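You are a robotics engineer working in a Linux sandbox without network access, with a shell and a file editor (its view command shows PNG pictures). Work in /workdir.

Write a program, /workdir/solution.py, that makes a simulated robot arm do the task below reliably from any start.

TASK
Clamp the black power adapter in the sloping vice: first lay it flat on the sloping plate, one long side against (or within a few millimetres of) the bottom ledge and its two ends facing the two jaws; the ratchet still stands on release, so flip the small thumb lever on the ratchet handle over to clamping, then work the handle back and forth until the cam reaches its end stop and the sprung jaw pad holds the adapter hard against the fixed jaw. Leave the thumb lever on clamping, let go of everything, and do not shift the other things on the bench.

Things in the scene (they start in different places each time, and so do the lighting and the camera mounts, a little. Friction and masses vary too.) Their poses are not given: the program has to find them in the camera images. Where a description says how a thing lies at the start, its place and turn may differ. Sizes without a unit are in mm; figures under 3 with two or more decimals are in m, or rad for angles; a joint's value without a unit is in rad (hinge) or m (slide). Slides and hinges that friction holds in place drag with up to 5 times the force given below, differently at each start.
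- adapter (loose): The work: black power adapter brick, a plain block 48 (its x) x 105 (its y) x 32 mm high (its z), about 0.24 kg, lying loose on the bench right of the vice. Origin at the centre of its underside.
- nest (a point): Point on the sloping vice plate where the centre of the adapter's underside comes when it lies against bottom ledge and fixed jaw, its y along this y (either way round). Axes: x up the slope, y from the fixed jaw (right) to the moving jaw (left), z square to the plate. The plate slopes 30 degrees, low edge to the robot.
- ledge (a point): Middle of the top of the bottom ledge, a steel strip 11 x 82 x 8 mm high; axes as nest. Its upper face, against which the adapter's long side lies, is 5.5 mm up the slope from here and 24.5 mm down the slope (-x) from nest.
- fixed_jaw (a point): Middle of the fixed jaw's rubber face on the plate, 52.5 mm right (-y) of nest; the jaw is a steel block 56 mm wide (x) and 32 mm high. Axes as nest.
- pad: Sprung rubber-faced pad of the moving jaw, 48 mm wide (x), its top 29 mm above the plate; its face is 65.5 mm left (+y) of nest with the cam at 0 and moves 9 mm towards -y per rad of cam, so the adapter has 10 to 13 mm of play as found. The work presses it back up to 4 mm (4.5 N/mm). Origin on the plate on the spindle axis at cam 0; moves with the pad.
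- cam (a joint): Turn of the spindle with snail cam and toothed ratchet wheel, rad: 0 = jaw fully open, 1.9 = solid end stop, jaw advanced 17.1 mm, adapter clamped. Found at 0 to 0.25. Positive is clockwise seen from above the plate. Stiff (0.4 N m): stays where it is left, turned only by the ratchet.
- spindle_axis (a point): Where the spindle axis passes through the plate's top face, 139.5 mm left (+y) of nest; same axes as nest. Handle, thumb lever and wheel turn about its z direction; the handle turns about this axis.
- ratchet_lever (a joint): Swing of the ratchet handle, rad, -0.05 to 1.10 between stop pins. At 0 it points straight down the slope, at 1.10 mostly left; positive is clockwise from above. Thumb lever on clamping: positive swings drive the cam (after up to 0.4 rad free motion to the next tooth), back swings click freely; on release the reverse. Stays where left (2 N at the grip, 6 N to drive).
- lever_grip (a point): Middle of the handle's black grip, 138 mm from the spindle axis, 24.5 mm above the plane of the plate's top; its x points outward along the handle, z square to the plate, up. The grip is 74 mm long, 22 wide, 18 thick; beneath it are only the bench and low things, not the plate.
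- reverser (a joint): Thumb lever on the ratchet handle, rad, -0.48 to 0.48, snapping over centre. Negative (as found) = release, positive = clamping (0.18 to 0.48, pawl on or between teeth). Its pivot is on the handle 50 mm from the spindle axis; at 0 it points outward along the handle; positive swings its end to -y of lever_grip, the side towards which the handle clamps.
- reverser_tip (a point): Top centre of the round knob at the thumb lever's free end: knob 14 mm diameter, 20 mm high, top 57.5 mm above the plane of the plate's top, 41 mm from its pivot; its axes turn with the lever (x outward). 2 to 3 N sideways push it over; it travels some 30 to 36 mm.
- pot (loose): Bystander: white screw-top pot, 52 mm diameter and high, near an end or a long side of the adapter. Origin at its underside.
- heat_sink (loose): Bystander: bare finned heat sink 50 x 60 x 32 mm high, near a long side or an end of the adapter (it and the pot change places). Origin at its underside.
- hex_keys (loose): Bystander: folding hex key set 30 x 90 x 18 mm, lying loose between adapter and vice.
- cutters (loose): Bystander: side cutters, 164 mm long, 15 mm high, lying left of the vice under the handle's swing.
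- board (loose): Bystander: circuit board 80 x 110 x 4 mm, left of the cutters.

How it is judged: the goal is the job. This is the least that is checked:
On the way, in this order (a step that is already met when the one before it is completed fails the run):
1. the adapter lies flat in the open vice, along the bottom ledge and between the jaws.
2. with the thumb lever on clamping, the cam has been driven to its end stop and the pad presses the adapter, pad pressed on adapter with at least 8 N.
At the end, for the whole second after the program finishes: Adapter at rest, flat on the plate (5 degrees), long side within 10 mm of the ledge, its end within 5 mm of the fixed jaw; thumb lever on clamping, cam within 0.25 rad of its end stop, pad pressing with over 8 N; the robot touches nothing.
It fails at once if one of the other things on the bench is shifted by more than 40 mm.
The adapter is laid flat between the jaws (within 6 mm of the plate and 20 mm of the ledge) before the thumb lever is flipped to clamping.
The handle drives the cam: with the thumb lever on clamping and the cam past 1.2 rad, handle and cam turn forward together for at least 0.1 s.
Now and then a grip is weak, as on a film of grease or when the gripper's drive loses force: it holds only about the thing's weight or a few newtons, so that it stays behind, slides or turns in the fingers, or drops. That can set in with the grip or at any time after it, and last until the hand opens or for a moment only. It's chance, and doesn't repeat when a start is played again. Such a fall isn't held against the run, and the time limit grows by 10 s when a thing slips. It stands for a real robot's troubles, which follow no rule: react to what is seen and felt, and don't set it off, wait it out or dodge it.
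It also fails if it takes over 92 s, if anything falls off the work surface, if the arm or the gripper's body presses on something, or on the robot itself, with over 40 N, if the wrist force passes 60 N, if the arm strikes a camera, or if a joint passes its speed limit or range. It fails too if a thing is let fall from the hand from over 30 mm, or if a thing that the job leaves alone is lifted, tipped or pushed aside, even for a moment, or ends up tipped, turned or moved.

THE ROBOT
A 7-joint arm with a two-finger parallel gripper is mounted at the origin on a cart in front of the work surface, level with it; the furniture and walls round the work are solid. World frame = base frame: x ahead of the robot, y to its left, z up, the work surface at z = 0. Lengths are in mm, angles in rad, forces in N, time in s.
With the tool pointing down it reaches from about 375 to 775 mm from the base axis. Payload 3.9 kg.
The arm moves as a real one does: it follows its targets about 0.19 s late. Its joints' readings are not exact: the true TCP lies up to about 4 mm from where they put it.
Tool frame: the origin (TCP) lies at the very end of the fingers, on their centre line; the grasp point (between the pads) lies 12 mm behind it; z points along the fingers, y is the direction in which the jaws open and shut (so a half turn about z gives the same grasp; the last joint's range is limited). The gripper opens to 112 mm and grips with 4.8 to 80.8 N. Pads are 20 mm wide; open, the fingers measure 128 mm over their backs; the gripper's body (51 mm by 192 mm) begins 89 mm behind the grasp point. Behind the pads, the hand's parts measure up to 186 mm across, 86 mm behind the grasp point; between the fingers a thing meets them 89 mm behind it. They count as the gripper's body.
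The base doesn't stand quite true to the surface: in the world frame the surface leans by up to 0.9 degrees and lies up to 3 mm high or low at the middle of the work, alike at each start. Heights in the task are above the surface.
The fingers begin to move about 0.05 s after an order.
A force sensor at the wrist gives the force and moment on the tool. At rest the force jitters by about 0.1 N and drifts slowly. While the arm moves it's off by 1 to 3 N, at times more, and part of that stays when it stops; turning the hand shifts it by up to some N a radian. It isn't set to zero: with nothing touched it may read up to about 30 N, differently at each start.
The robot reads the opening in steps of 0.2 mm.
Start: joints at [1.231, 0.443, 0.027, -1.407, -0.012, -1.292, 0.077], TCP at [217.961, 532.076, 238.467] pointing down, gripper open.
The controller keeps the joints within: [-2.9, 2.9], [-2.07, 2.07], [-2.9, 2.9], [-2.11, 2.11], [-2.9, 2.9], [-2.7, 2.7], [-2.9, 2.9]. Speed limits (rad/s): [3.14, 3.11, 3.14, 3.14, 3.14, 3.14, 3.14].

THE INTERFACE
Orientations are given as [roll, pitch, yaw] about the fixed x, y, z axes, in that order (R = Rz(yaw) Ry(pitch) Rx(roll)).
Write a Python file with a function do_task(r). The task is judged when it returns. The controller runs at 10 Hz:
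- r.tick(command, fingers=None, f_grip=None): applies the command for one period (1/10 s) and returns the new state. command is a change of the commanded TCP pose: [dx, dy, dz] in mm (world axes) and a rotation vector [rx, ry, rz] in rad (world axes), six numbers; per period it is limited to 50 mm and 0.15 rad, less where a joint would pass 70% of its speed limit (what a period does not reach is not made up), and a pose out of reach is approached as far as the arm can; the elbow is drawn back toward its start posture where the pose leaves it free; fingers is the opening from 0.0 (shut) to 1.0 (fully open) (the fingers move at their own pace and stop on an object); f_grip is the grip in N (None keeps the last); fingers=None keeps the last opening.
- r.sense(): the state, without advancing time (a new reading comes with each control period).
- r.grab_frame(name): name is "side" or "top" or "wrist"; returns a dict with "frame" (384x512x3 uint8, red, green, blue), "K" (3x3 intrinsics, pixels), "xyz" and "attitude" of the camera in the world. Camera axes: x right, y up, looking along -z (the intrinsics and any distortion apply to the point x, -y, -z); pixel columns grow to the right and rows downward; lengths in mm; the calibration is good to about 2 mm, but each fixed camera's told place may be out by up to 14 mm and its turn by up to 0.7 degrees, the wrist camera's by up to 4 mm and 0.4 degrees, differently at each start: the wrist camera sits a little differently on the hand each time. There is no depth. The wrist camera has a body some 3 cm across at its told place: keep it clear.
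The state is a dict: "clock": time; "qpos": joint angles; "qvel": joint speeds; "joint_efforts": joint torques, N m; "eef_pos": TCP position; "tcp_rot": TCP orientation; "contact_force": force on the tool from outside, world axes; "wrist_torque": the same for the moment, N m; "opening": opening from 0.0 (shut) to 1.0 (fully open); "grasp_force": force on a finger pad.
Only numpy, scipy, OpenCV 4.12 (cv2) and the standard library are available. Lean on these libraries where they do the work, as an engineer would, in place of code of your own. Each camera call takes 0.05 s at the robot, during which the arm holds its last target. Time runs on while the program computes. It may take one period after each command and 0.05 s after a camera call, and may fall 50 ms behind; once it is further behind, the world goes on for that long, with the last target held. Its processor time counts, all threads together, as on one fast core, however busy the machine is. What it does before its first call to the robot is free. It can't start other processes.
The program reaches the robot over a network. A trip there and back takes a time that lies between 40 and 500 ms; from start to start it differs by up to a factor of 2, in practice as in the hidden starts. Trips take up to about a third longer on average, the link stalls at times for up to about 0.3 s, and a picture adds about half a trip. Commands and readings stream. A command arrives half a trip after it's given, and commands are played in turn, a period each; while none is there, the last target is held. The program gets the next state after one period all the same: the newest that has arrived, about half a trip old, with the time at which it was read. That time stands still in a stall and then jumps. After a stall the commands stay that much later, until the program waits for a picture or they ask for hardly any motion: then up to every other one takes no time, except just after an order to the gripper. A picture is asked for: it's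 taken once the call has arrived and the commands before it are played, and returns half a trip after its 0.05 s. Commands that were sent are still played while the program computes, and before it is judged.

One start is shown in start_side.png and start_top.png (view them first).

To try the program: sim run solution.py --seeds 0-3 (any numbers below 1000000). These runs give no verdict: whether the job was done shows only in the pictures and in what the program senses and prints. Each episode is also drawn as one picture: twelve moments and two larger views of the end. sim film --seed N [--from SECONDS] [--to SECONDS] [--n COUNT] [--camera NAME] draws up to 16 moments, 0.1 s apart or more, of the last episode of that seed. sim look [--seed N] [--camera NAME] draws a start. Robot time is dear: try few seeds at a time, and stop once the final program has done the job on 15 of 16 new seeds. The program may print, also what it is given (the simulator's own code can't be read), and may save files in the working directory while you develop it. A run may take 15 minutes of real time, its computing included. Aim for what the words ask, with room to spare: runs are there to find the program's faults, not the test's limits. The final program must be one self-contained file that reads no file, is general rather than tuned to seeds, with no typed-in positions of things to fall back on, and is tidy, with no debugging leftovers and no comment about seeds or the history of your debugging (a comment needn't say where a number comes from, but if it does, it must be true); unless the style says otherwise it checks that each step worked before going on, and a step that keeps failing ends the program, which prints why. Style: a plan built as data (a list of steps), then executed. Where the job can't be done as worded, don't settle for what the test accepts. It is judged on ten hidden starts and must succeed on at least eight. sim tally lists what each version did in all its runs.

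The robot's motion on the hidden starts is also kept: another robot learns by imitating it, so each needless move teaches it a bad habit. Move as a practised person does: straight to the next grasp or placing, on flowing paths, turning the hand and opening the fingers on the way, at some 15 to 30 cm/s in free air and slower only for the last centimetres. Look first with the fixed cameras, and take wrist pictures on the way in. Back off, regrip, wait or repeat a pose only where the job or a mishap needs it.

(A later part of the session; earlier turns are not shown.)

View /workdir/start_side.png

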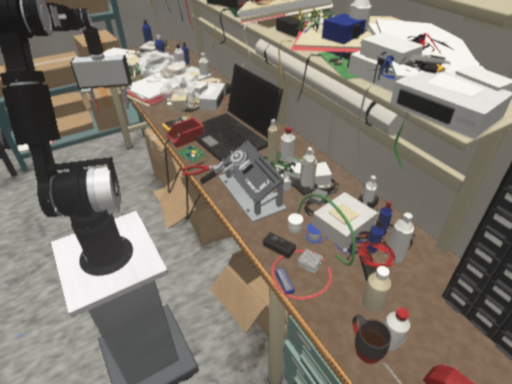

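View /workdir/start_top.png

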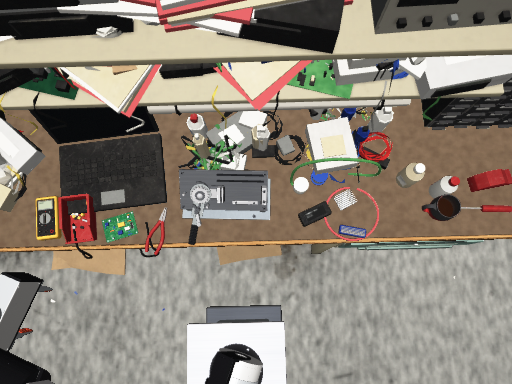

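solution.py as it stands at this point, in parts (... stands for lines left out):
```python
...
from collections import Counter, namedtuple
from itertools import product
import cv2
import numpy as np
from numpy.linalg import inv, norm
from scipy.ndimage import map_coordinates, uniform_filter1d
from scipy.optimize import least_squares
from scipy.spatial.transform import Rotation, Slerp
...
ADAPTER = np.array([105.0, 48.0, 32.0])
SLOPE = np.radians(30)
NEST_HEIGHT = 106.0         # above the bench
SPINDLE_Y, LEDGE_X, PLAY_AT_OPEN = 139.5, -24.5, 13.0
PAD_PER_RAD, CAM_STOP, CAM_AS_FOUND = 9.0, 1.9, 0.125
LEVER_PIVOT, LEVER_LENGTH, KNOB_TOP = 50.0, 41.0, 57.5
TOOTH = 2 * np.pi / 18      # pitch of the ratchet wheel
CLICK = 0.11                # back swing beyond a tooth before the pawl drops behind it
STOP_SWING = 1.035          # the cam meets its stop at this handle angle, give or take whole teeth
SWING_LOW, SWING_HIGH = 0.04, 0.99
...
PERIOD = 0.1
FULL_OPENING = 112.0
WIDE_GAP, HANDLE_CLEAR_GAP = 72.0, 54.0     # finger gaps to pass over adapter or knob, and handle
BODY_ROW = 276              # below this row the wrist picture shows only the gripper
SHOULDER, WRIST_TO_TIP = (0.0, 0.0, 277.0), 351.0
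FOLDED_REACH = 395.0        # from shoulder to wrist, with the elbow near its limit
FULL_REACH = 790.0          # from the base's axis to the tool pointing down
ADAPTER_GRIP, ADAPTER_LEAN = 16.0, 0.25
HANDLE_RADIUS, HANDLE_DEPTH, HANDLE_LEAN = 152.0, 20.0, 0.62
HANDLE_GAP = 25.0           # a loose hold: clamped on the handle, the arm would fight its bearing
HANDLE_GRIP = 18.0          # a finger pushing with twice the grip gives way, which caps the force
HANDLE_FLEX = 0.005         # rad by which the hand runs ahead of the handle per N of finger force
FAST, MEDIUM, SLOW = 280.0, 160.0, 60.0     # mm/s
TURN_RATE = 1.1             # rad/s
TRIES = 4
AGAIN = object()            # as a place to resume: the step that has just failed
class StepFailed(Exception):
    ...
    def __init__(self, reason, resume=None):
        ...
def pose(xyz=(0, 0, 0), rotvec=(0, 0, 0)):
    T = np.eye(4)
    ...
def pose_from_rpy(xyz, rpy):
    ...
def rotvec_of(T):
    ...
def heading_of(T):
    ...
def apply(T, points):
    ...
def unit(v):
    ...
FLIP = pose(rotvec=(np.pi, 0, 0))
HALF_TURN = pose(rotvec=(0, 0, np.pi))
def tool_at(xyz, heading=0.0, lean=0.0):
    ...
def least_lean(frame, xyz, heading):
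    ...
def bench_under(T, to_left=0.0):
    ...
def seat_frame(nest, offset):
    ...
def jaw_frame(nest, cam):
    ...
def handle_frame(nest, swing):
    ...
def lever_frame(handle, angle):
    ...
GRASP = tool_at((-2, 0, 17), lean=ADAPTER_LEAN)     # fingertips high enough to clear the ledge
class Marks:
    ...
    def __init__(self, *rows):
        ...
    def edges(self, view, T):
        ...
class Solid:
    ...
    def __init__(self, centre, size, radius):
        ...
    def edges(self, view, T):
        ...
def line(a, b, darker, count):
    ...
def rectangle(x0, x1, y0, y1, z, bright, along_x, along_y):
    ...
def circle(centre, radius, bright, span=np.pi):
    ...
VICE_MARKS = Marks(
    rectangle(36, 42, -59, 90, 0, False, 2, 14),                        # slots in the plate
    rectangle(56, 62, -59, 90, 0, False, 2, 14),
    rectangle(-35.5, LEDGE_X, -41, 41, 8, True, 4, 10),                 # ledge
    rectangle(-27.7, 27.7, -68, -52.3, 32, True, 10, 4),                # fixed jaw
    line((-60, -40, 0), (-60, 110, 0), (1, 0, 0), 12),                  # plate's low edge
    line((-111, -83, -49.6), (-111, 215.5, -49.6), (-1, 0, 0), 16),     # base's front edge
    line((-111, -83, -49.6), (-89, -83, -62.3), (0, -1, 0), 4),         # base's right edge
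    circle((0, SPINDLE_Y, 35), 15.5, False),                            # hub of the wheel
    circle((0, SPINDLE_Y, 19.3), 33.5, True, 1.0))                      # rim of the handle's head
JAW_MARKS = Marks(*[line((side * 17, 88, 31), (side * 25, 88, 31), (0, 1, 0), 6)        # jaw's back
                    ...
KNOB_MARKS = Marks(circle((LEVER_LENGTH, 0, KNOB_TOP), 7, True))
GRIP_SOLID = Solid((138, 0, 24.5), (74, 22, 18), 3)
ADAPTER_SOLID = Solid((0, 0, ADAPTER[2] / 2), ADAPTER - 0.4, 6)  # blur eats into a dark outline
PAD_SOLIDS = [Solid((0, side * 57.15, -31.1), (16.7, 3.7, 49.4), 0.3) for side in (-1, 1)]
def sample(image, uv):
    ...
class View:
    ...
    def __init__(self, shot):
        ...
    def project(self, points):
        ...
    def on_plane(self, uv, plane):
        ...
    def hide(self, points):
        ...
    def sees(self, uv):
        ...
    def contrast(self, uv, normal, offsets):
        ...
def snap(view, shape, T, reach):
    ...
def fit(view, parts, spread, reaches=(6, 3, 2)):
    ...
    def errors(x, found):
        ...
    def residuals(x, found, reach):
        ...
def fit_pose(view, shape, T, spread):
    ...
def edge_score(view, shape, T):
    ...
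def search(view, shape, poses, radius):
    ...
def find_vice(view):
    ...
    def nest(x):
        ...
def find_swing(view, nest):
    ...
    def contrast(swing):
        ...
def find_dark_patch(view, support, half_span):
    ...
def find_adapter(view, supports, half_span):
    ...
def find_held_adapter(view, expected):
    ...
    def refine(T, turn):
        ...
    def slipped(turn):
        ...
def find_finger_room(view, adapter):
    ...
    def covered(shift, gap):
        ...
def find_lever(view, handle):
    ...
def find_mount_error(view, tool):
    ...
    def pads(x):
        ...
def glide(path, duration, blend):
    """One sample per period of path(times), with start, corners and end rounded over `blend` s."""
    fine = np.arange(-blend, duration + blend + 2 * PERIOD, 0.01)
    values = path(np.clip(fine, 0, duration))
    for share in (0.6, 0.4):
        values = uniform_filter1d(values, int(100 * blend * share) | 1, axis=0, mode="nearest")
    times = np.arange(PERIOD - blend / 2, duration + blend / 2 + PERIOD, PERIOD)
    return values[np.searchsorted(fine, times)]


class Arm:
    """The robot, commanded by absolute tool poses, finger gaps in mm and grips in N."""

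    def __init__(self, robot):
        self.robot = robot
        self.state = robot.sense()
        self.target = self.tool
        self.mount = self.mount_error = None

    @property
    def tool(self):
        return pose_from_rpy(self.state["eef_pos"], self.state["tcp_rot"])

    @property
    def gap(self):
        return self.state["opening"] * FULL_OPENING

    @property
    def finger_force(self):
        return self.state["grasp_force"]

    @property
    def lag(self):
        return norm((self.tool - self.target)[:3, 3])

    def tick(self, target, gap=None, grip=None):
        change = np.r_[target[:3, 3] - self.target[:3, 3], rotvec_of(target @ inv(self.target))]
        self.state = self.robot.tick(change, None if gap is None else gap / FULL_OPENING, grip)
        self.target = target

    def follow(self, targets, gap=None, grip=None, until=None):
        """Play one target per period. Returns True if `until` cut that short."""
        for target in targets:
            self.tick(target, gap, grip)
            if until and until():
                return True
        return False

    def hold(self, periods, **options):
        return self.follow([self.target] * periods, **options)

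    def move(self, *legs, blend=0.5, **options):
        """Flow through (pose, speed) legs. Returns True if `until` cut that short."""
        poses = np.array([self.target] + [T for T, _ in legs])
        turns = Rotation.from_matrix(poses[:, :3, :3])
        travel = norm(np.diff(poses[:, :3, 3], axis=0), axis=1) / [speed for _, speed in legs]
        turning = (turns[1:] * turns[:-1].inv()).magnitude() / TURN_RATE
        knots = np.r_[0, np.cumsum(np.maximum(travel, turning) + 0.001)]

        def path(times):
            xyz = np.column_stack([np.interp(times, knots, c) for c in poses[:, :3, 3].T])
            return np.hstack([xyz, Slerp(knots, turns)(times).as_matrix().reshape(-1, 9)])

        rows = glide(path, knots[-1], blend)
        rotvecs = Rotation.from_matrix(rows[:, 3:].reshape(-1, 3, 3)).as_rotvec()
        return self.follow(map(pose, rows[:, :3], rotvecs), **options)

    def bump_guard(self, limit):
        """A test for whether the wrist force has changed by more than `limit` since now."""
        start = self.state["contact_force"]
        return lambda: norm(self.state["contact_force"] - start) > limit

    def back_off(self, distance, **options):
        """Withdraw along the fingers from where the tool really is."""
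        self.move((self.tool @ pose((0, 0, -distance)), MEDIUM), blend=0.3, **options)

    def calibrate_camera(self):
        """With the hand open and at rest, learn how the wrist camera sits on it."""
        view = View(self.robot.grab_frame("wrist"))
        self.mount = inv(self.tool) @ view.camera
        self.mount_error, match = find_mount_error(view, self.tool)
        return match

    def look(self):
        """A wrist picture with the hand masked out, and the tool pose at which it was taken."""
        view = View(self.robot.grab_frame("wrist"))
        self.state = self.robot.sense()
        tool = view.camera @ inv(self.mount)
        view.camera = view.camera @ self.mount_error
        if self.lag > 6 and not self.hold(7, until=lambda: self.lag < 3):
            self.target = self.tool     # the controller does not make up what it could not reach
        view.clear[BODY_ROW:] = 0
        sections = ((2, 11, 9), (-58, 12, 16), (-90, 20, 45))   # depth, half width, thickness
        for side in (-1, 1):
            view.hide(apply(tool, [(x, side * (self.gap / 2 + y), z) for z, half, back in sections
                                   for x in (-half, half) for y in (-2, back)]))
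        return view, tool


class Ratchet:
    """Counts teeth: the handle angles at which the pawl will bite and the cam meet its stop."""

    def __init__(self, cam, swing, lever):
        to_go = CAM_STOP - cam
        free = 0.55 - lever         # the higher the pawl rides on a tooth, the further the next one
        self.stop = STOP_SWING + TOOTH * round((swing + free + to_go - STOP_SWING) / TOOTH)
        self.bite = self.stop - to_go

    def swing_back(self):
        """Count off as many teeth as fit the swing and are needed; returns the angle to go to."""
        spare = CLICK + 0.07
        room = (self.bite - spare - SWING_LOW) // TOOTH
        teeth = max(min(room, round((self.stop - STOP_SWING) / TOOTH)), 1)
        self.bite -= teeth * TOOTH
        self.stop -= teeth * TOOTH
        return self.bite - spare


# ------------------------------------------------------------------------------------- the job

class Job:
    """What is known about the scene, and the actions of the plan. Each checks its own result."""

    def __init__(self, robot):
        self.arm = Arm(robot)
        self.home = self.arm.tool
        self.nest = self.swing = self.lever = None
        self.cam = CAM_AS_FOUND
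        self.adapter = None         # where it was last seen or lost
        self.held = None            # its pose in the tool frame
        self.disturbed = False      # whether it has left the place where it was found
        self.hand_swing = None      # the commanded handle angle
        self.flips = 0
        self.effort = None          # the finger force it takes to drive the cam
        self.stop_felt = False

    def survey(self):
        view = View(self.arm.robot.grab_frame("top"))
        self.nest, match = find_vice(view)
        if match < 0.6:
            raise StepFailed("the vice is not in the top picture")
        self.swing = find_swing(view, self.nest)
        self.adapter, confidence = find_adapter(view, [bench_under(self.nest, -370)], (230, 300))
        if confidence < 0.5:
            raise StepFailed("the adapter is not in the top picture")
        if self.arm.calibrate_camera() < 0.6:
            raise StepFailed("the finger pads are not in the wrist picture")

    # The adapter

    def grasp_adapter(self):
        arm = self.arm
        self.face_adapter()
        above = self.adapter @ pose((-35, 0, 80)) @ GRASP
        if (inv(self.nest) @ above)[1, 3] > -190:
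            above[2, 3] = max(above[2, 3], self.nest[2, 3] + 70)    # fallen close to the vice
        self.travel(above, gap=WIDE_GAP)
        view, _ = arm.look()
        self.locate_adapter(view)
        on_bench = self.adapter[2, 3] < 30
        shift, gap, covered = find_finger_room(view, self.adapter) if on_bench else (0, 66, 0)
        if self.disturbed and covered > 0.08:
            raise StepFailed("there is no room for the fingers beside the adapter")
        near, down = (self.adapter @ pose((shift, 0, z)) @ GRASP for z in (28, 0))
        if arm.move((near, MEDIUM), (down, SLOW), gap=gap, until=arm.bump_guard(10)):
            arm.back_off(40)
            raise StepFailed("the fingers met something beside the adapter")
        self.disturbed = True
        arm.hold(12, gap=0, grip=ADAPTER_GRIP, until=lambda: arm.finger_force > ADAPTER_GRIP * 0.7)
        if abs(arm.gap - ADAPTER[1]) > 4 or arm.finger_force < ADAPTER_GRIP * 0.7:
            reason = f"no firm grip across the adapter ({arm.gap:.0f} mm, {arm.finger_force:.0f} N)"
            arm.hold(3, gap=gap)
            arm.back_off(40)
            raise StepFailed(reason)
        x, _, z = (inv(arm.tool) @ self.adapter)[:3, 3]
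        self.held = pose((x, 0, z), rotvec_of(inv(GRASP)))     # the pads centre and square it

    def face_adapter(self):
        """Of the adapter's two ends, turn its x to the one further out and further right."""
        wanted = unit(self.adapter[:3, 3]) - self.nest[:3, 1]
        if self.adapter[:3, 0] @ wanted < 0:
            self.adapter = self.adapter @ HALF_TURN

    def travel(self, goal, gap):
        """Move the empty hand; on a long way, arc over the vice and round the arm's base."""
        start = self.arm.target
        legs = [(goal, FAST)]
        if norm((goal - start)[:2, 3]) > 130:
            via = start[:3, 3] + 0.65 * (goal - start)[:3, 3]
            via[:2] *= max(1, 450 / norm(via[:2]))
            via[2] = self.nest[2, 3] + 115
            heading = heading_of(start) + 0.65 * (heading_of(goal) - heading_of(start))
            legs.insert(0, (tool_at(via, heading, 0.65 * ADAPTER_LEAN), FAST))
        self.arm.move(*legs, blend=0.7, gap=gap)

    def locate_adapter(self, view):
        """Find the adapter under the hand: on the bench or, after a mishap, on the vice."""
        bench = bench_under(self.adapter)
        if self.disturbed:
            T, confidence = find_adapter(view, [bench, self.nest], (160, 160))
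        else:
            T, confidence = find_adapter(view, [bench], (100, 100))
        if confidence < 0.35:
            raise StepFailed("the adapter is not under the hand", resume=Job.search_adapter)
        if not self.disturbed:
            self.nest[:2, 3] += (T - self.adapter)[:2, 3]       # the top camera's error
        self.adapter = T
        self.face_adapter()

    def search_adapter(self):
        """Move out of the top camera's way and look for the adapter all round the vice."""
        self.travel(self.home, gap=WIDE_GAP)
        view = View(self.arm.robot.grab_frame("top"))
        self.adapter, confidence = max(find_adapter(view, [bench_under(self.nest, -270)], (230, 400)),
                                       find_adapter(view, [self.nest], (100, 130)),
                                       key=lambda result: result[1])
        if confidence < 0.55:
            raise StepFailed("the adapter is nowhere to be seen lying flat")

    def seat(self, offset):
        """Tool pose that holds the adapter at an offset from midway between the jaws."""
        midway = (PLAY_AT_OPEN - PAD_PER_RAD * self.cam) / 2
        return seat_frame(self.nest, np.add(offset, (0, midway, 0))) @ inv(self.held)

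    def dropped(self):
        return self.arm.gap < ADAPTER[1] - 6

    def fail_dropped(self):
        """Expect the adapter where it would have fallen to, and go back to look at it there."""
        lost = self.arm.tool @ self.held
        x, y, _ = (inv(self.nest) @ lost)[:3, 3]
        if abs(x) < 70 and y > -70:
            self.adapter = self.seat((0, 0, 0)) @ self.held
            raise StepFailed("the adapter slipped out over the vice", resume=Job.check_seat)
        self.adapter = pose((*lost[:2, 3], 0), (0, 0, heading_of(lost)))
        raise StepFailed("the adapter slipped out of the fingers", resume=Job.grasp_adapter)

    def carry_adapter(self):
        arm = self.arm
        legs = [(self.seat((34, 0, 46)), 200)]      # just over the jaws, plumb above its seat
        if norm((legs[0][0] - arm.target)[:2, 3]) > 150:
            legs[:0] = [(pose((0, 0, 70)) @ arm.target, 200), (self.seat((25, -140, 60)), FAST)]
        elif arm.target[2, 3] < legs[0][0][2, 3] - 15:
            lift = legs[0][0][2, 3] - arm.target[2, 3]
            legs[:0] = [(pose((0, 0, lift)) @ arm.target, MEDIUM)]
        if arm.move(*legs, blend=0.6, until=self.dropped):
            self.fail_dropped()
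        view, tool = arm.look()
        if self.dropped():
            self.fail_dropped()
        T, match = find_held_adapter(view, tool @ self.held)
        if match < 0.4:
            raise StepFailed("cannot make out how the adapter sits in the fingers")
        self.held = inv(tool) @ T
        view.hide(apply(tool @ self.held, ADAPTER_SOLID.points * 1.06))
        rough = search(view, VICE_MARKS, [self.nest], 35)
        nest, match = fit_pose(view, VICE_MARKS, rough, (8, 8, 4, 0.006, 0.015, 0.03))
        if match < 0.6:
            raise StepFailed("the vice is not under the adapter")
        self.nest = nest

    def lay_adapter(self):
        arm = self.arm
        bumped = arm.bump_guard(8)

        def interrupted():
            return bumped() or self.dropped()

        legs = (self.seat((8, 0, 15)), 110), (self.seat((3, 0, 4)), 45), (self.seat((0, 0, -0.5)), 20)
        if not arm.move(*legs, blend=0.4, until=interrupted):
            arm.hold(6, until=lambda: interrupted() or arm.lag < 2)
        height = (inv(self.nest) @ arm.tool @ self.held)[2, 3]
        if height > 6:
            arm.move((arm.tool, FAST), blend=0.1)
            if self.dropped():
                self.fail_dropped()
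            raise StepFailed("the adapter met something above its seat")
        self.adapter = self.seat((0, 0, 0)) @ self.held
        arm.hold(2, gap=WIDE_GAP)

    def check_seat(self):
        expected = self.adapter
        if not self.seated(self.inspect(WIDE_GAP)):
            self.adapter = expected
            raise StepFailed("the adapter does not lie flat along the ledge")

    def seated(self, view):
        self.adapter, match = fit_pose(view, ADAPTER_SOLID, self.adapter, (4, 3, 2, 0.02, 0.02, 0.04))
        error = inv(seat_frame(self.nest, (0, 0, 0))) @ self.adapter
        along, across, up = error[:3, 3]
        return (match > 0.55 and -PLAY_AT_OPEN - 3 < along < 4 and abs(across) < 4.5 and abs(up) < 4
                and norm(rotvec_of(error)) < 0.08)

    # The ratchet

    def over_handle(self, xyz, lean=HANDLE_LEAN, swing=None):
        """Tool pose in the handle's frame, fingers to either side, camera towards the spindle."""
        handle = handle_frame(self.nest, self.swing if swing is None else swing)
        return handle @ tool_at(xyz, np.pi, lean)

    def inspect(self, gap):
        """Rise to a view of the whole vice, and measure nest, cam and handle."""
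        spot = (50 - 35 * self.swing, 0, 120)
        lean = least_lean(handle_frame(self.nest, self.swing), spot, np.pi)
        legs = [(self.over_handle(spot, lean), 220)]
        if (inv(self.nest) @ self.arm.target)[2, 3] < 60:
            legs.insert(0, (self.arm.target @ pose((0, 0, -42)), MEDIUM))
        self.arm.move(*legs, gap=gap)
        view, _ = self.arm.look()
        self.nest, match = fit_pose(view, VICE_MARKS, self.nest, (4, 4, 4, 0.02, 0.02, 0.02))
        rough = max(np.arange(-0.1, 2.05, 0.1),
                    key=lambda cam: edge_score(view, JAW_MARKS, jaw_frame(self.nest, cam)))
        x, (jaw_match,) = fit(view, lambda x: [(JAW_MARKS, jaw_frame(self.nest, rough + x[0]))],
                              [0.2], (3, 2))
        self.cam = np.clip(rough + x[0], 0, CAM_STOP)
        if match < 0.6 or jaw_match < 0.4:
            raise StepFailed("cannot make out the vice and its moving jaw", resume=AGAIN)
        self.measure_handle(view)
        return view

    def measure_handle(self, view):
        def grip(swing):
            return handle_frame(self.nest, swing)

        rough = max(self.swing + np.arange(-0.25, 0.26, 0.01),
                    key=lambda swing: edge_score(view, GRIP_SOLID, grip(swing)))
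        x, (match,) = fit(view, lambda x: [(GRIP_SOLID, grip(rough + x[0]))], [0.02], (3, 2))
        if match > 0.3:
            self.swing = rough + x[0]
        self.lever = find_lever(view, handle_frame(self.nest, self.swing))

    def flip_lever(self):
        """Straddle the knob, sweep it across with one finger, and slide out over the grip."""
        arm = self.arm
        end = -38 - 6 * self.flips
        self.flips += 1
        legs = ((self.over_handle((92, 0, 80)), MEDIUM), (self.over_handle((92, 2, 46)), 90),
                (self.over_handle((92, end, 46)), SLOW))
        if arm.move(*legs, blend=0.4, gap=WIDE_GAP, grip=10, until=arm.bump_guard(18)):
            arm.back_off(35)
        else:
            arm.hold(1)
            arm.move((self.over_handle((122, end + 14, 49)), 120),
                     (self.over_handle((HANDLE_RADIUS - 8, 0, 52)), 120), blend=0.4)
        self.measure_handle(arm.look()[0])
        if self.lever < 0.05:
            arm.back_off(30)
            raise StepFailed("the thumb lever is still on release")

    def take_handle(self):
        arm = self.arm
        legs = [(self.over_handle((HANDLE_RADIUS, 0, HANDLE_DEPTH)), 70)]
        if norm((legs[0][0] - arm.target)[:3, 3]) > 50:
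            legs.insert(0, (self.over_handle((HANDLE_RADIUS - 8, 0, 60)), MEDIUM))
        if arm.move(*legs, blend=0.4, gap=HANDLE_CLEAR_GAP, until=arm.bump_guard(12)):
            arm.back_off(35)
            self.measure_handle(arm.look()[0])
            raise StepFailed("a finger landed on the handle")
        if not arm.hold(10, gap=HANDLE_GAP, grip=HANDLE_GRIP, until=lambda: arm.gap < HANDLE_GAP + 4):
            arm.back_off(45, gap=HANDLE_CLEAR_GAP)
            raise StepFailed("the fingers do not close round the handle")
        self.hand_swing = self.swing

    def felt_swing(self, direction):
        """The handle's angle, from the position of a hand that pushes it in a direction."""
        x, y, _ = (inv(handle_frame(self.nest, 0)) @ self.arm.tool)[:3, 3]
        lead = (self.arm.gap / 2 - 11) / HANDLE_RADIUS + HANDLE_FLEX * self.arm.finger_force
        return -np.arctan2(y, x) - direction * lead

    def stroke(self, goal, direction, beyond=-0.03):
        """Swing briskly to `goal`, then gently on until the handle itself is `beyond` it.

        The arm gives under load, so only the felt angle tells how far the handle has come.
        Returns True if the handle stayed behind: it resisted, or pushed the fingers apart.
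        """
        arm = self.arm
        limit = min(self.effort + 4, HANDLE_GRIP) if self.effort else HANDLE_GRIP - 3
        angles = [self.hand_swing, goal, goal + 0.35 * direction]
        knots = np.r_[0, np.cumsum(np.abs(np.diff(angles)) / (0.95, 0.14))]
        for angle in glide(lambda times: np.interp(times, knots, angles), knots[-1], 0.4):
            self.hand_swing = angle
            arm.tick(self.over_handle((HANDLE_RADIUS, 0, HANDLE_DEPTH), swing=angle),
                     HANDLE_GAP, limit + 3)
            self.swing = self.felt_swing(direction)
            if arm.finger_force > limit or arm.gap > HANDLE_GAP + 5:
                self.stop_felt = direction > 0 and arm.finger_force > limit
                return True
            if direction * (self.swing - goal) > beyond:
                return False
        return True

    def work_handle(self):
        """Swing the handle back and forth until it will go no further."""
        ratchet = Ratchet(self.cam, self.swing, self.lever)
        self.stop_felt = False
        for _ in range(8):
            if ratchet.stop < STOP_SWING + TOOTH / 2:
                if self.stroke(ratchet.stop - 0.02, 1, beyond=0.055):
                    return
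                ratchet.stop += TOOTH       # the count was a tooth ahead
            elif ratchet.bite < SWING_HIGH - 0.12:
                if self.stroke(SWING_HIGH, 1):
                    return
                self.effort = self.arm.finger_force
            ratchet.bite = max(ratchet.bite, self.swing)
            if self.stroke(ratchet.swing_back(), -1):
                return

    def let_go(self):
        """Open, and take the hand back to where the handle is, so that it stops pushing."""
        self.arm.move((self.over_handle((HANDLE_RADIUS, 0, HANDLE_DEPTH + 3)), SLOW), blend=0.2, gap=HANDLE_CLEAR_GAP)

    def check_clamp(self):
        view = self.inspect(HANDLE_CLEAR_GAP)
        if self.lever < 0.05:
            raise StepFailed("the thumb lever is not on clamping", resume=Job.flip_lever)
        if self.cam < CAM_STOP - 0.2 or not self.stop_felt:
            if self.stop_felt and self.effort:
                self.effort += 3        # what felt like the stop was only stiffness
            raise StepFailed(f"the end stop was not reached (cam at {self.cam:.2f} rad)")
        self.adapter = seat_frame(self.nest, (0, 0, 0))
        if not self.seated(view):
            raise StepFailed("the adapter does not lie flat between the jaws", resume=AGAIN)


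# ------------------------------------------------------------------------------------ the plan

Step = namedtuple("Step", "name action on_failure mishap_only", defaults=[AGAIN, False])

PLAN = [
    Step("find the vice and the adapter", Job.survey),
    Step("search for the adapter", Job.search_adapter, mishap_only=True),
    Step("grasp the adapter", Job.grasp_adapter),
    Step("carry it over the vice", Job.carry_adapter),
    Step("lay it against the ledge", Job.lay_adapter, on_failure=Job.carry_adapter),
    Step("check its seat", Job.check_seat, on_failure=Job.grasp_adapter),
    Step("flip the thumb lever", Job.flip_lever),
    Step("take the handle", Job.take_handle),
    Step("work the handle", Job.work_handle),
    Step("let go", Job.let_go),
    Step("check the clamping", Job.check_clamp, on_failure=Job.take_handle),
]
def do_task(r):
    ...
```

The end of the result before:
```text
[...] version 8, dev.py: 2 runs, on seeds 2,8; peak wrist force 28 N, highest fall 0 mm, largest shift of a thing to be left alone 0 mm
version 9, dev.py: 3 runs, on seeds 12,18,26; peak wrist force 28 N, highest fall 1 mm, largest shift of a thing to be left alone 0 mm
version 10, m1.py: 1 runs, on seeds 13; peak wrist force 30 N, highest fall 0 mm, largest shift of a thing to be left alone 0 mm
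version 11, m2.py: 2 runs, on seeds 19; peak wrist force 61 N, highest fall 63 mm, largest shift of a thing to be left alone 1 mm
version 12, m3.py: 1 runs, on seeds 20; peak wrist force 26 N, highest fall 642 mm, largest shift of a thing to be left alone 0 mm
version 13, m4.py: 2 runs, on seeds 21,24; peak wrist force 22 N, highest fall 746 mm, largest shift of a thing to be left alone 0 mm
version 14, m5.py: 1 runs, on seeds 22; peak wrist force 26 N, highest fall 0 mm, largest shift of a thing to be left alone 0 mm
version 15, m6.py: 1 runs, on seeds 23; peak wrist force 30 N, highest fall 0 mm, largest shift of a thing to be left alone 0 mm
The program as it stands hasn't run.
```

```bash
cd /workdir && cat > t10.py <<'X'
import pickle,glob,time; from solution import *
np.set_printoptions(precision=2,suppress=True,linewidth=200)
def fh(view, expected, zs, xs, turns, tw, twice):
    def refine(T, turn):
        return fit_pose(view, ADAPTER_SOLID, T, (4, 0.7, 4, 0.003, turn, 0.003))
    def slipped(turn):
        pivot = pose((0, 0, 24))
        slides = [expected @ pivot @ pose((x, 0, z), (0, turn, 0)) @ inv(pivot) for x, z in product(xs, zs)]
        T,m=refine(max(slides, key=lambda T: edge_score(view, ADAPTER_SOLID, T)), tw)
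        return refine(T,tw) if twice else (T,m)
    return [slipped(t) for t in turns]
for fn in ['d/r24.pkl','d/r23.pkl','d/r13.pkl']:
    L=pickle.load(open(fn,'rb'))
    for v in [v for v in L['views'] if v.tag=='carry_adapter']:
        s=pickle.load(open('d/s0.pkl','rb'));m=inv(pose_from_rpy(s['s']['eef_pos'],s['s']['tcp_rot']))@View(s['wrist']).camera
        v0=L['views'][1];v0.rgb=v0.rgb.astype(np.float32);E,_=find_mount_error(v0,v0.camera@inv(m));tool=v.camera@inv(E)@inv(m)
        v.clear[1:276,1:-1]=1
        for side in(-1,1): v.hide(apply(tool,[(x,side*(24+y),z) for z,h,b in((2,11,9),(-58,12,16),(-90,20,45)) for x in(-h,h) for y in(-2,b)]))
        ex=tool@inv(GRASP)
        print(fn, 'tight',fit_pose(v, ADAPTER_SOLID, ex, (4, 0.7, 4, 0.003, .003, 0.003))[1], 'logged',[ (inv(ex)@T)[:3,3] for sh,T in v.fits][:3],[rotvec_of(inv(ex)@T)*57 for sh,T in v.fits][:3])
        for cfg in [(range(-15,1,5),range(-18,19,3),np.arange(-3,4)*.15,.08,0),(range(-15,1,5),range(-18,19,3),np.arange(-3,4)*.15,.15,1),(range(-20,5,4),range(-21,22,3),np.arange(-3,4)*.15,.15,1)]:
            t=time.process_time();R=fh(v,ex,*cfg);print(' t',round(time.process_time()-t,2))
            for T,mt in R:
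                e=inv(ex)@T;print('   ',e[:3,3],rotvec_of(e)*57,round(mt,2))
X
python3 t10.py; cat d/r24.txt | head -40
```

```text
d/r24.pkl tight 0.625 logged [array([ 1.31,  0.2 , -7.34]), array([ 3.4 ,  0.19, -7.39]), array([ 3.47,  0.2 , -7.45])] [array([-0.03,  0.03, -0.06]), array([-0.02,  1.19,  0.06]), array([-0.02,  0.91,  0.04])]
 t 0.16
    [ 11.57   0.18 -16.35] [ -0.01 -21.24   0.08] 0.6
    [  6.65   0.19 -13.45] [ -0.02 -11.02  -0.  ] 0.7
    [ 3.66  0.22 -7.56] [-0.02  0.3  -0.01] 0.72
    [ 3.51  0.19 -7.36] [-0.02  0.9   0.05] 0.72
    [ 3.34  0.19 -7.47] [-0.01  1.3   0.06] 0.75
    [3.27 0.42 4.35] [-0.02 17.08 -0.07] 0.72
    [0.76 0.26 3.34] [-0.   22.49 -0.  ] 0.71
 t 0.25
    [ 12.12   0.16 -17.16] [ -0.03 -22.54   0.13] 0.61
    [  6.39   0.19 -13.85] [ -0.04 -10.77  -0.01] 0.7
    [ 3.4   0.2  -7.58] [-0.03  1.02  0.04] 0.75
    [ 3.44  0.19 -7.47] [-0.03  0.98  0.06] 0.73
    [ 3.44  0.19 -7.47] [-0.03  0.98  0.06] 0.73
    [3.5  0.45 5.09] [-0.03 17.25 -0.11] 0.72
    [1.04 0.28 3.15] [-0.01 21.64 -0.03] 0.71
 t 0.31
    [ 12.24   0.19 -16.92] [ -0.03 -22.62   0.11] 0.61
    [  8.81   0.14 -15.2 ] [ -0.03 -15.98   0.13] 0.66
    [ 3.4   0.19 -7.56] [-0.03  1.05  0.05] 0.75
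    [ 3.44  0.19 -7.47] [-0.03  0.98  0.06] 0.73
    [ 3.44  0.19 -7.47] [-0.03  0.98  0.06] 0.73
    [ 3.45  0.19 -7.47] [-0.03  0.96  0.06] 0.72
    [1.03 0.28 3.15] [-0.01 21.67 -0.02] 0.71
d/r24.pkl tight 0.8867924528301887 logged [array([ 0.52,  0.06, -0.34]), array([  5.68, -31.82, -43.63])] [array([-0.01, -0.04,  0.14]), array([ 0.33,  0.06, 89.57])]
 t 0.16
    [ 10.21  -0.04 -17.23] [ -0.02 -27.9    0.1 ] 0.68
    [ 4.46  0.03 -9.62] [ -0.01 -14.83   0.08] 0.67
    [ 0.88  0.13 -0.84] [-0.01 -1.44  0.03] 0.9
    [ 0.74  0.1  -0.79] [-0.01 -1.05  0.07] 0.91
    [ 0.76  0.11 -0.74] [-0.   -1.05  0.07] 0.9
    [-0.2   0.21  6.2 ] [-0.    9.25  0.01] 0.78
    [-7.8  -0.48 -9.17] [ 0.04 22.21  0.03] 0.65
 t 0.24
    [ 10.17  -0.08 -17.32] [ -0.03 -27.89   0.17] 0.69
    [ 4.38 -0.01 -9.74] [ -0.02 -14.77   0.14] 0.67
    [ 0.83  0.13 -0.86] [-0.   -1.36  0.05] 0.88
    [ 0.83  0.1  -0.81] [-0.01 -1.31  0.08] 0.9
    [ 0.82  0.1  -0.78] [-0.01 -1.26  0.09] 0.9
    [ 0.78  0.1  -0.72] [-0.   -1.12  0.07] 0.88
    [ 0.77  0.12 -0.82] [ 0.02 -1.14  0.08] 0.9
 t 0.31
    [ 10.17  -0.08 -17.32] [ -0.03 -27.89   0.16] 0.69
    [ 4.38 -0.01 -9.74] [ -0.02 -14.77   0.14] 0.67
    [ 0.83  0.13 -0.86] [-0.   -1.36  0.05] 0.88
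    [ 0.82  0.1  -0.79] [-0.01 -1.27  0.09] 0.9
    [ 0.82  0.1  -0.78] [-0.01 -1.26  0.09] 0.9
    [ 0.84  0.12 -0.82] [-0.   -1.34  0.05] 0.9
    [-0.08  0.22  8.23] [-0.01 11.44 -0.  ] 0.76
d/r23.pkl tight 0.9375 logged [array([ 1.82, -0.13,  2.55]), array([  3.53, -43.52, -44.15])] [array([ 0.07, -0.01,  0.04]), array([ 1.77,  0.  , 90.68])]
 t 0.15
    [ 10.71  -0.27 -11.81] [  0.03 -25.31   0.13] 0.63
    [9.63 0.44 7.75] [  0.02 -12.1    0.07] 0.73
    [ 2.02 -0.09  2.13] [ 0.07 -0.9  -0.05] 0.92
    [ 1.77 -0.11  2.26] [ 0.08 -0.19  0.01] 0.94
    [ 1.81 -0.12  2.53] [ 0.07 -0.03  0.04] 0.94
    [ 1.71 -0.14  2.61] [0.06 0.34 0.05] 0.96
    [-2.41 -0.7  -1.17] [ 0.04 14.52  0.07] 0.35
 t 0.22
    [ 11.6   -0.43 -12.77] [  0.01 -27.06   0.34] 0.64
    [9.28 0.38 8.01] [  0.05 -11.33   0.16] 0.75
    [ 1.84 -0.09  2.27] [ 0.13 -0.32 -0.02] 0.94
    [ 1.82 -0.09  2.31] [ 0.15 -0.27  0.01] 0.94
    [ 1.77 -0.1   2.34] [ 0.14 -0.12  0.02] 0.94
    [ 1.78 -0.11  2.34] [ 0.13 -0.13  0.04] 0.94
    [ 1.75 -0.14  2.4 ] [0.09 0.   0.06] 0.94
 t 0.31
    [ 11.63  -0.51 -12.8 ] [ -0.02 -27.1    0.41] 0.66
    [9.58 0.4  8.16] [  0.04 -11.77   0.17] 0.73
    [ 1.83 -0.09  2.3 ] [ 0.14 -0.29  0.  ] 0.94
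    [ 1.82 -0.09  2.32] [ 0.15 -0.25  0.01] 0.94
    [ 1.77 -0.11  2.32] [ 0.15 -0.13  0.03] 0.94
    [ 1.86 -0.12  2.49] [ 0.12 -0.2   0.05] 0.92
    [ 1.2  -0.13  5.25] [0.08 4.5  0.08] 0.87
d/r23.pkl tight 0.5333333333333333 logged [array([0.53, 0.85, 8.4 ]), array([10.42,  0.72, -2.88]), array([12.47, -0.25,  0.35])] [array([ 0.09, -0.02,  0.1 ]), array([  0.05, -24.89,   0.13]), array([  0.07, -25.97,   0.09])]
 t 0.17
    [ 9.32  1.04 -4.66] [ -0.01 -24.3    0.11] 0.45
    [4.26 0.91 3.38] [ -0.01 -11.48   0.14] 0.55
    [1.16 1.75 1.02] [-0.01 -7.55  0.19] 0.56
    [-0.05  2.02  0.82] [ 0.   -5.31  0.2 ] 0.58
    [-2.14  2.33  1.36] [ 0.03 -0.18  0.19] 0.5
    [-3.81  1.45 10.21] [-0.02 16.39  0.06] 0.5
    [-5.45  1.07  8.96] [-0.   21.88  0.12] 0.43
 t 0.24
    [ 8.    2.06 -6.68] [ -0.02 -23.58   0.18] 0.47
    [1.32 1.74 1.2 ] [-0.02 -7.78  0.27] 0.58
    [ 0.03  2.32 -1.32] [ 0.   -7.16  0.33] 0.6
    [-0.68  2.52 -2.31] [ 0.02 -6.49  0.35] 0.58
    [-0.45  2.69 -4.02] [ 0.05 -8.18  0.36] 0.56
    [-3.39  2.74 10.99] [-0.01 15.61  0.16] 0.5
    [-5.19  1.41  8.17] [ 0.   19.81  0.15] 0.46
 t 0.31
    [ 7.95  2.08 -6.77] [ -0.02 -23.56   0.18] 0.46
    [ 1.05  1.85 -0.02] [-0.   -8.09  0.3 ] 0.56
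    [0.97 1.81 0.49] [-0.02 -7.57  0.34] 0.56
    [-0.18  2.21 -0.14] [ 0.   -5.86  0.33] 0.56
    [-0.02  2.24 -0.56] [ 0.05 -6.48  0.26] 0.52
    [-2.21  1.62  8.22] [0.02 7.6  0.11] 0.5
    [-5.19  1.41  8.17] [ 0.   19.81  0.15] 0.46
d/r23.pkl tight 0.9347826086956522 logged [array([-6.37, -0.18, -0.16]), array([  7.02, -32.48, -36.87])] [array([ 0.06, -0.06,  0.19]), array([ 0.16,  0.07, 89.61])]
 t 0.15
    [  1.57  -0.34 -17.4 ] [ -0.03 -25.35   0.11] 0.63
    [-5.35 -0.03 -1.61] [-0.04 -3.57 -0.06] 0.94
    [-5.58 -0.05 -1.51] [-0.04 -2.99 -0.03] 0.93
    [-6.02 -0.1  -1.22] [-0.03 -1.77  0.02] 0.96
    [-6.18 -0.12 -1.12] [-0.03 -1.36  0.05] 0.96
    [-7.55 -0.04  4.08] [-0.02  7.84 -0.04] 0.84
    [-10.44  -0.6   -4.35] [ 0.03 14.49  0.12] 0.39
 t 0.24
    [  1.47  -0.42 -17.57] [ -0.07 -25.31   0.21] 0.64
    [-5.54 -0.07 -1.23] [-0.09 -2.86 -0.01] 0.94
    [-5.76 -0.09 -1.32] [-0.08 -2.44  0.  ] 0.93
    [-5.76 -0.11 -1.27] [-0.08 -2.41  0.02] 0.93
    [-5.78 -0.11 -1.24] [-0.08 -2.34  0.03] 0.93
    [-5.79 -0.12 -1.23] [-0.08 -2.31  0.04] 0.93
    [-6.13 -0.13 -1.16] [ 0.  -1.5  0.1] 0.96
 t 0.31
    [  1.47  -0.42 -17.58] [ -0.07 -25.3    0.21] 0.64
    [-5.73 -0.09 -1.23] [-0.09 -2.43 -0.  ] 0.91
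    [-5.7 -0.1 -1.3] [-0.09 -2.56  0.01] 0.94
    [-5.68 -0.11 -1.22] [-0.09 -2.53  0.03] 0.93
    [-5.8  -0.12 -1.21] [-0.09 -2.27  0.04] 0.93
    [-5.79 -0.12 -1.23] [-0.08 -2.31  0.04] 0.93
    [-7.61  0.   11.07] [-0.02 18.9  -0.03] 0.82
d/r13.pkl tight 0.7346938775510204 logged [array([2.1 , 0.12, 0.74]), array([2.6 , 0.13, 0.81]), array([1.76, 0.08, 0.5 ])] [array([ 0.08, -2.73,  0.11]), array([ 0.06, -3.83,  0.13]), array([ 0.09, -2.12,  0.13])]
 t 0.16
    [ 11.9   -0.2  -13.89] [  0.06 -28.29   0.2 ] 0.59
    [5.63 0.42 2.67] [ 0.04 -8.67  0.09] 0.73
    [2.85 0.17 0.91] [ 0.06 -4.32  0.1 ] 0.75
    [2.26 0.13 0.83] [ 0.07 -3.04  0.11] 0.72
    [2.15 0.24 5.65] [0.03 1.51 0.13] 0.73
    [-0.42  0.07  5.26] [0.07 9.17 0.06] 0.76
    [-1.06  0.01  7.94] [ 0.03 15.84  0.04] 0.75
 t 0.24
    [ 11.77  -0.29 -14.19] [  0.1  -28.25   0.4 ] 0.58
    [2.75 0.13 1.13] [ 0.1  -3.94  0.21] 0.75
    [1.37 0.05 0.52] [ 0.15 -1.1   0.17] 0.82
    [1.61 0.08 0.56] [ 0.15 -1.7   0.16] 0.76
    [2.3  0.13 0.97] [ 0.14 -3.03  0.18] 0.75
    [2.39 0.13 1.23] [ 0.12 -3.06  0.16] 0.74
    [2.32 0.11 1.32] [ 0.09 -2.81  0.16] 0.74
 t 0.32
    [ 11.76  -0.3  -14.19] [  0.1  -28.25   0.41] 0.58
    [2.75 0.13 1.13] [ 0.1  -3.94  0.21] 0.75
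    [2.42 0.12 1.01] [ 0.1  -3.29  0.17] 0.76
    [2.29 0.12 0.97] [ 0.13 -3.01  0.18] 0.76
    [1.53 0.06 0.61] [ 0.16 -1.45  0.19] 0.76
    [2.39 0.13 1.23] [ 0.12 -3.06  0.16] 0.74
    [1.91 0.21 4.68] [0.1  1.25 0.14] 0.72
   fit survey VICE_MARKS [0.12 0.09 0.62] [0.98]
   fit survey ADAPTER_SOLID [ 1.18 -2.05  3.9   0.02 -0.01 -1.44] [1.]
   patch [ 514.82 -360.1     3.9 ] 0.97
   fit survey pads [ 0.27  3.72 -0.31 -0.06  0.21 -0.16] [0.94 0.91]
0.0 survey dF 0.0 q4 0.00 nest [546.96 -56.1  106.  ] swing 0.300 cam 0.12 lag [0. 0. 0.]
   fit grasp_adapter ADAPTER_SOLID [ 1.96 -1.84  0.76 -0.04 -0.02 -0.48] [1.]
   patch [ 529.39 -377.33    0.76] 0.93
   room (0, 72, np.float32(0.0))
6.5 grasp_adapter dF 3.2 q4 -1.76 nest [561.53 -73.32 106.  ] swing 0.300 cam 0.12 lag [-0.78  1.09 -2.66]
   fit carry_adapter ADAPTER_SOLID [  0.78   0.2  -10.01  -0.03   0.03  -0.06] [0.58]
   fit carry_adapter ADAPTER_SOLID [ 0.39  0.19 -4.23 -0.02 -5.96  0.06] [0.73]
   fit carry_adapter ADAPTER_SOLID [-0.06  0.2  -4.11 -0.02  0.91  0.04] [0.73]
   fit carry_adapter ADAPTER_SOLID [ 3.33  0.19 -3.92 -0.02 -5.89  0.06] [0.75]
   fit carry_adapter ADAPTER_SOLID [  3.79   0.16  -3.96  -0.03 -12.73   0.08] [0.91]
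   fit carry_adapter VICE_MARKS [-0.47 -0.31  1.79  0.56 -1.54  0.47] [0.83]
9.2 carry_adapter dF 4.6 q4 -1.96 nest [559.05 -70.88 107.31] swing 0.300 cam 0.12 lag [ 0.33 -1.81  1.83]
   FAILED the adapter slipped out of the fingers
10.0 lay_adapter dF 3.3 q4 -2.02 nest [559.05 -70.88 107.31] swing 0.300 cam 0.12 lag [ 7.65 -2.12 20.72]
   fit grasp_adapter ADAPTER_SOLID [-4.37  4.95 12.53 -0.   -0.05 -2.01] [0.26]
   fit grasp_adapter ADAPTER_SOLID [-0.12  0.58  2.34 -5.04 -6.49  4.51] [0.31]
   fit grasp_adapter ADAPTER_SOLID [-2.38  0.64 -0.88  0.04 -0.01 -5.54] [0.86]
   patch [558.96 -61.31 106.39] 0.59
12.9 grasp_adapter dF 2.8 q4 -2.09 nest [559.05 -70.88 107.31] swing 0.300 cam 0.12 lag [0.01 0.28 0.84]
   FAILED the adapter slipped out of the fingers
13.8 carry_adapter dF 4.8 q4 -2.03 nest [559.05 -70.88 107.31] swing 0.300 cam 0.12 lag [ -2.83   2.4  -30.69]
   fit grasp_adapter ADAPTER_SOLID [ 0.67  2.49  8.74 -0.   -0.03 -2.29] [0.25]
   fit grasp_adapter ADAPTER_SOLID [  1.84 -11.54  -8.13 -21.84  -3.08  -3.34] [0.25]
   fit grasp_adapter ADAPTER_SOLID [-3.09  0.59 -1.1   0.04 -0.01 -5.57] [0.73]
   fit grasp_adapter ADAPTER_SOLID [-2.5  -1.26 -1.48 -2.8   1.84 -0.1 ] [0.82]
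   patch [559.27 -65.   106.26] 0.49
16.9 grasp_adapter dF 2.5 q4 -2.08 nest [559.05 -70.88 107.31] swing 0.300 cam 0.12 lag [0.03 0.28 0.9 ]
   fit carry_adapter ADAPTER_SOLID [ 0.27  0.06  0.41 -0.01 -0.04  0.14] [0.89]
   fit carry_adapter VICE_MARKS [ 0.13  0.26  0.28  0.17 -0.15  0.05] [0.95]
18.1 carry_adapter dF 6.3 q4 -2.02 nest [559.01 -70.62 107.62] swing 0.300 cam 0.12 lag [ 0.02  0.05 -1.59]
19.8 lay_adapter dF 1.9 q4 -2.02 nest [559.01 -70.62 107.62] swing 0.300 cam 0.12 lag [0.31 0.31 0.91]
   fit check_seat VICE_MARKS [ 0.95  2.93  0.06 -0.86  0.25  0.2 ] [0.9]
   fit check_seat JAW_MARKS [1.27] [0.75]
   fit check_seat GRIP_SOLID [-0.18] [0.64]
   lever -0.12 neg 0.9 pos 0.35
   fit check_seat ADAPTER_SOLID [-0.9  -0.62 -1.24 -0.9  -0.96  0.13] [0.79]
```

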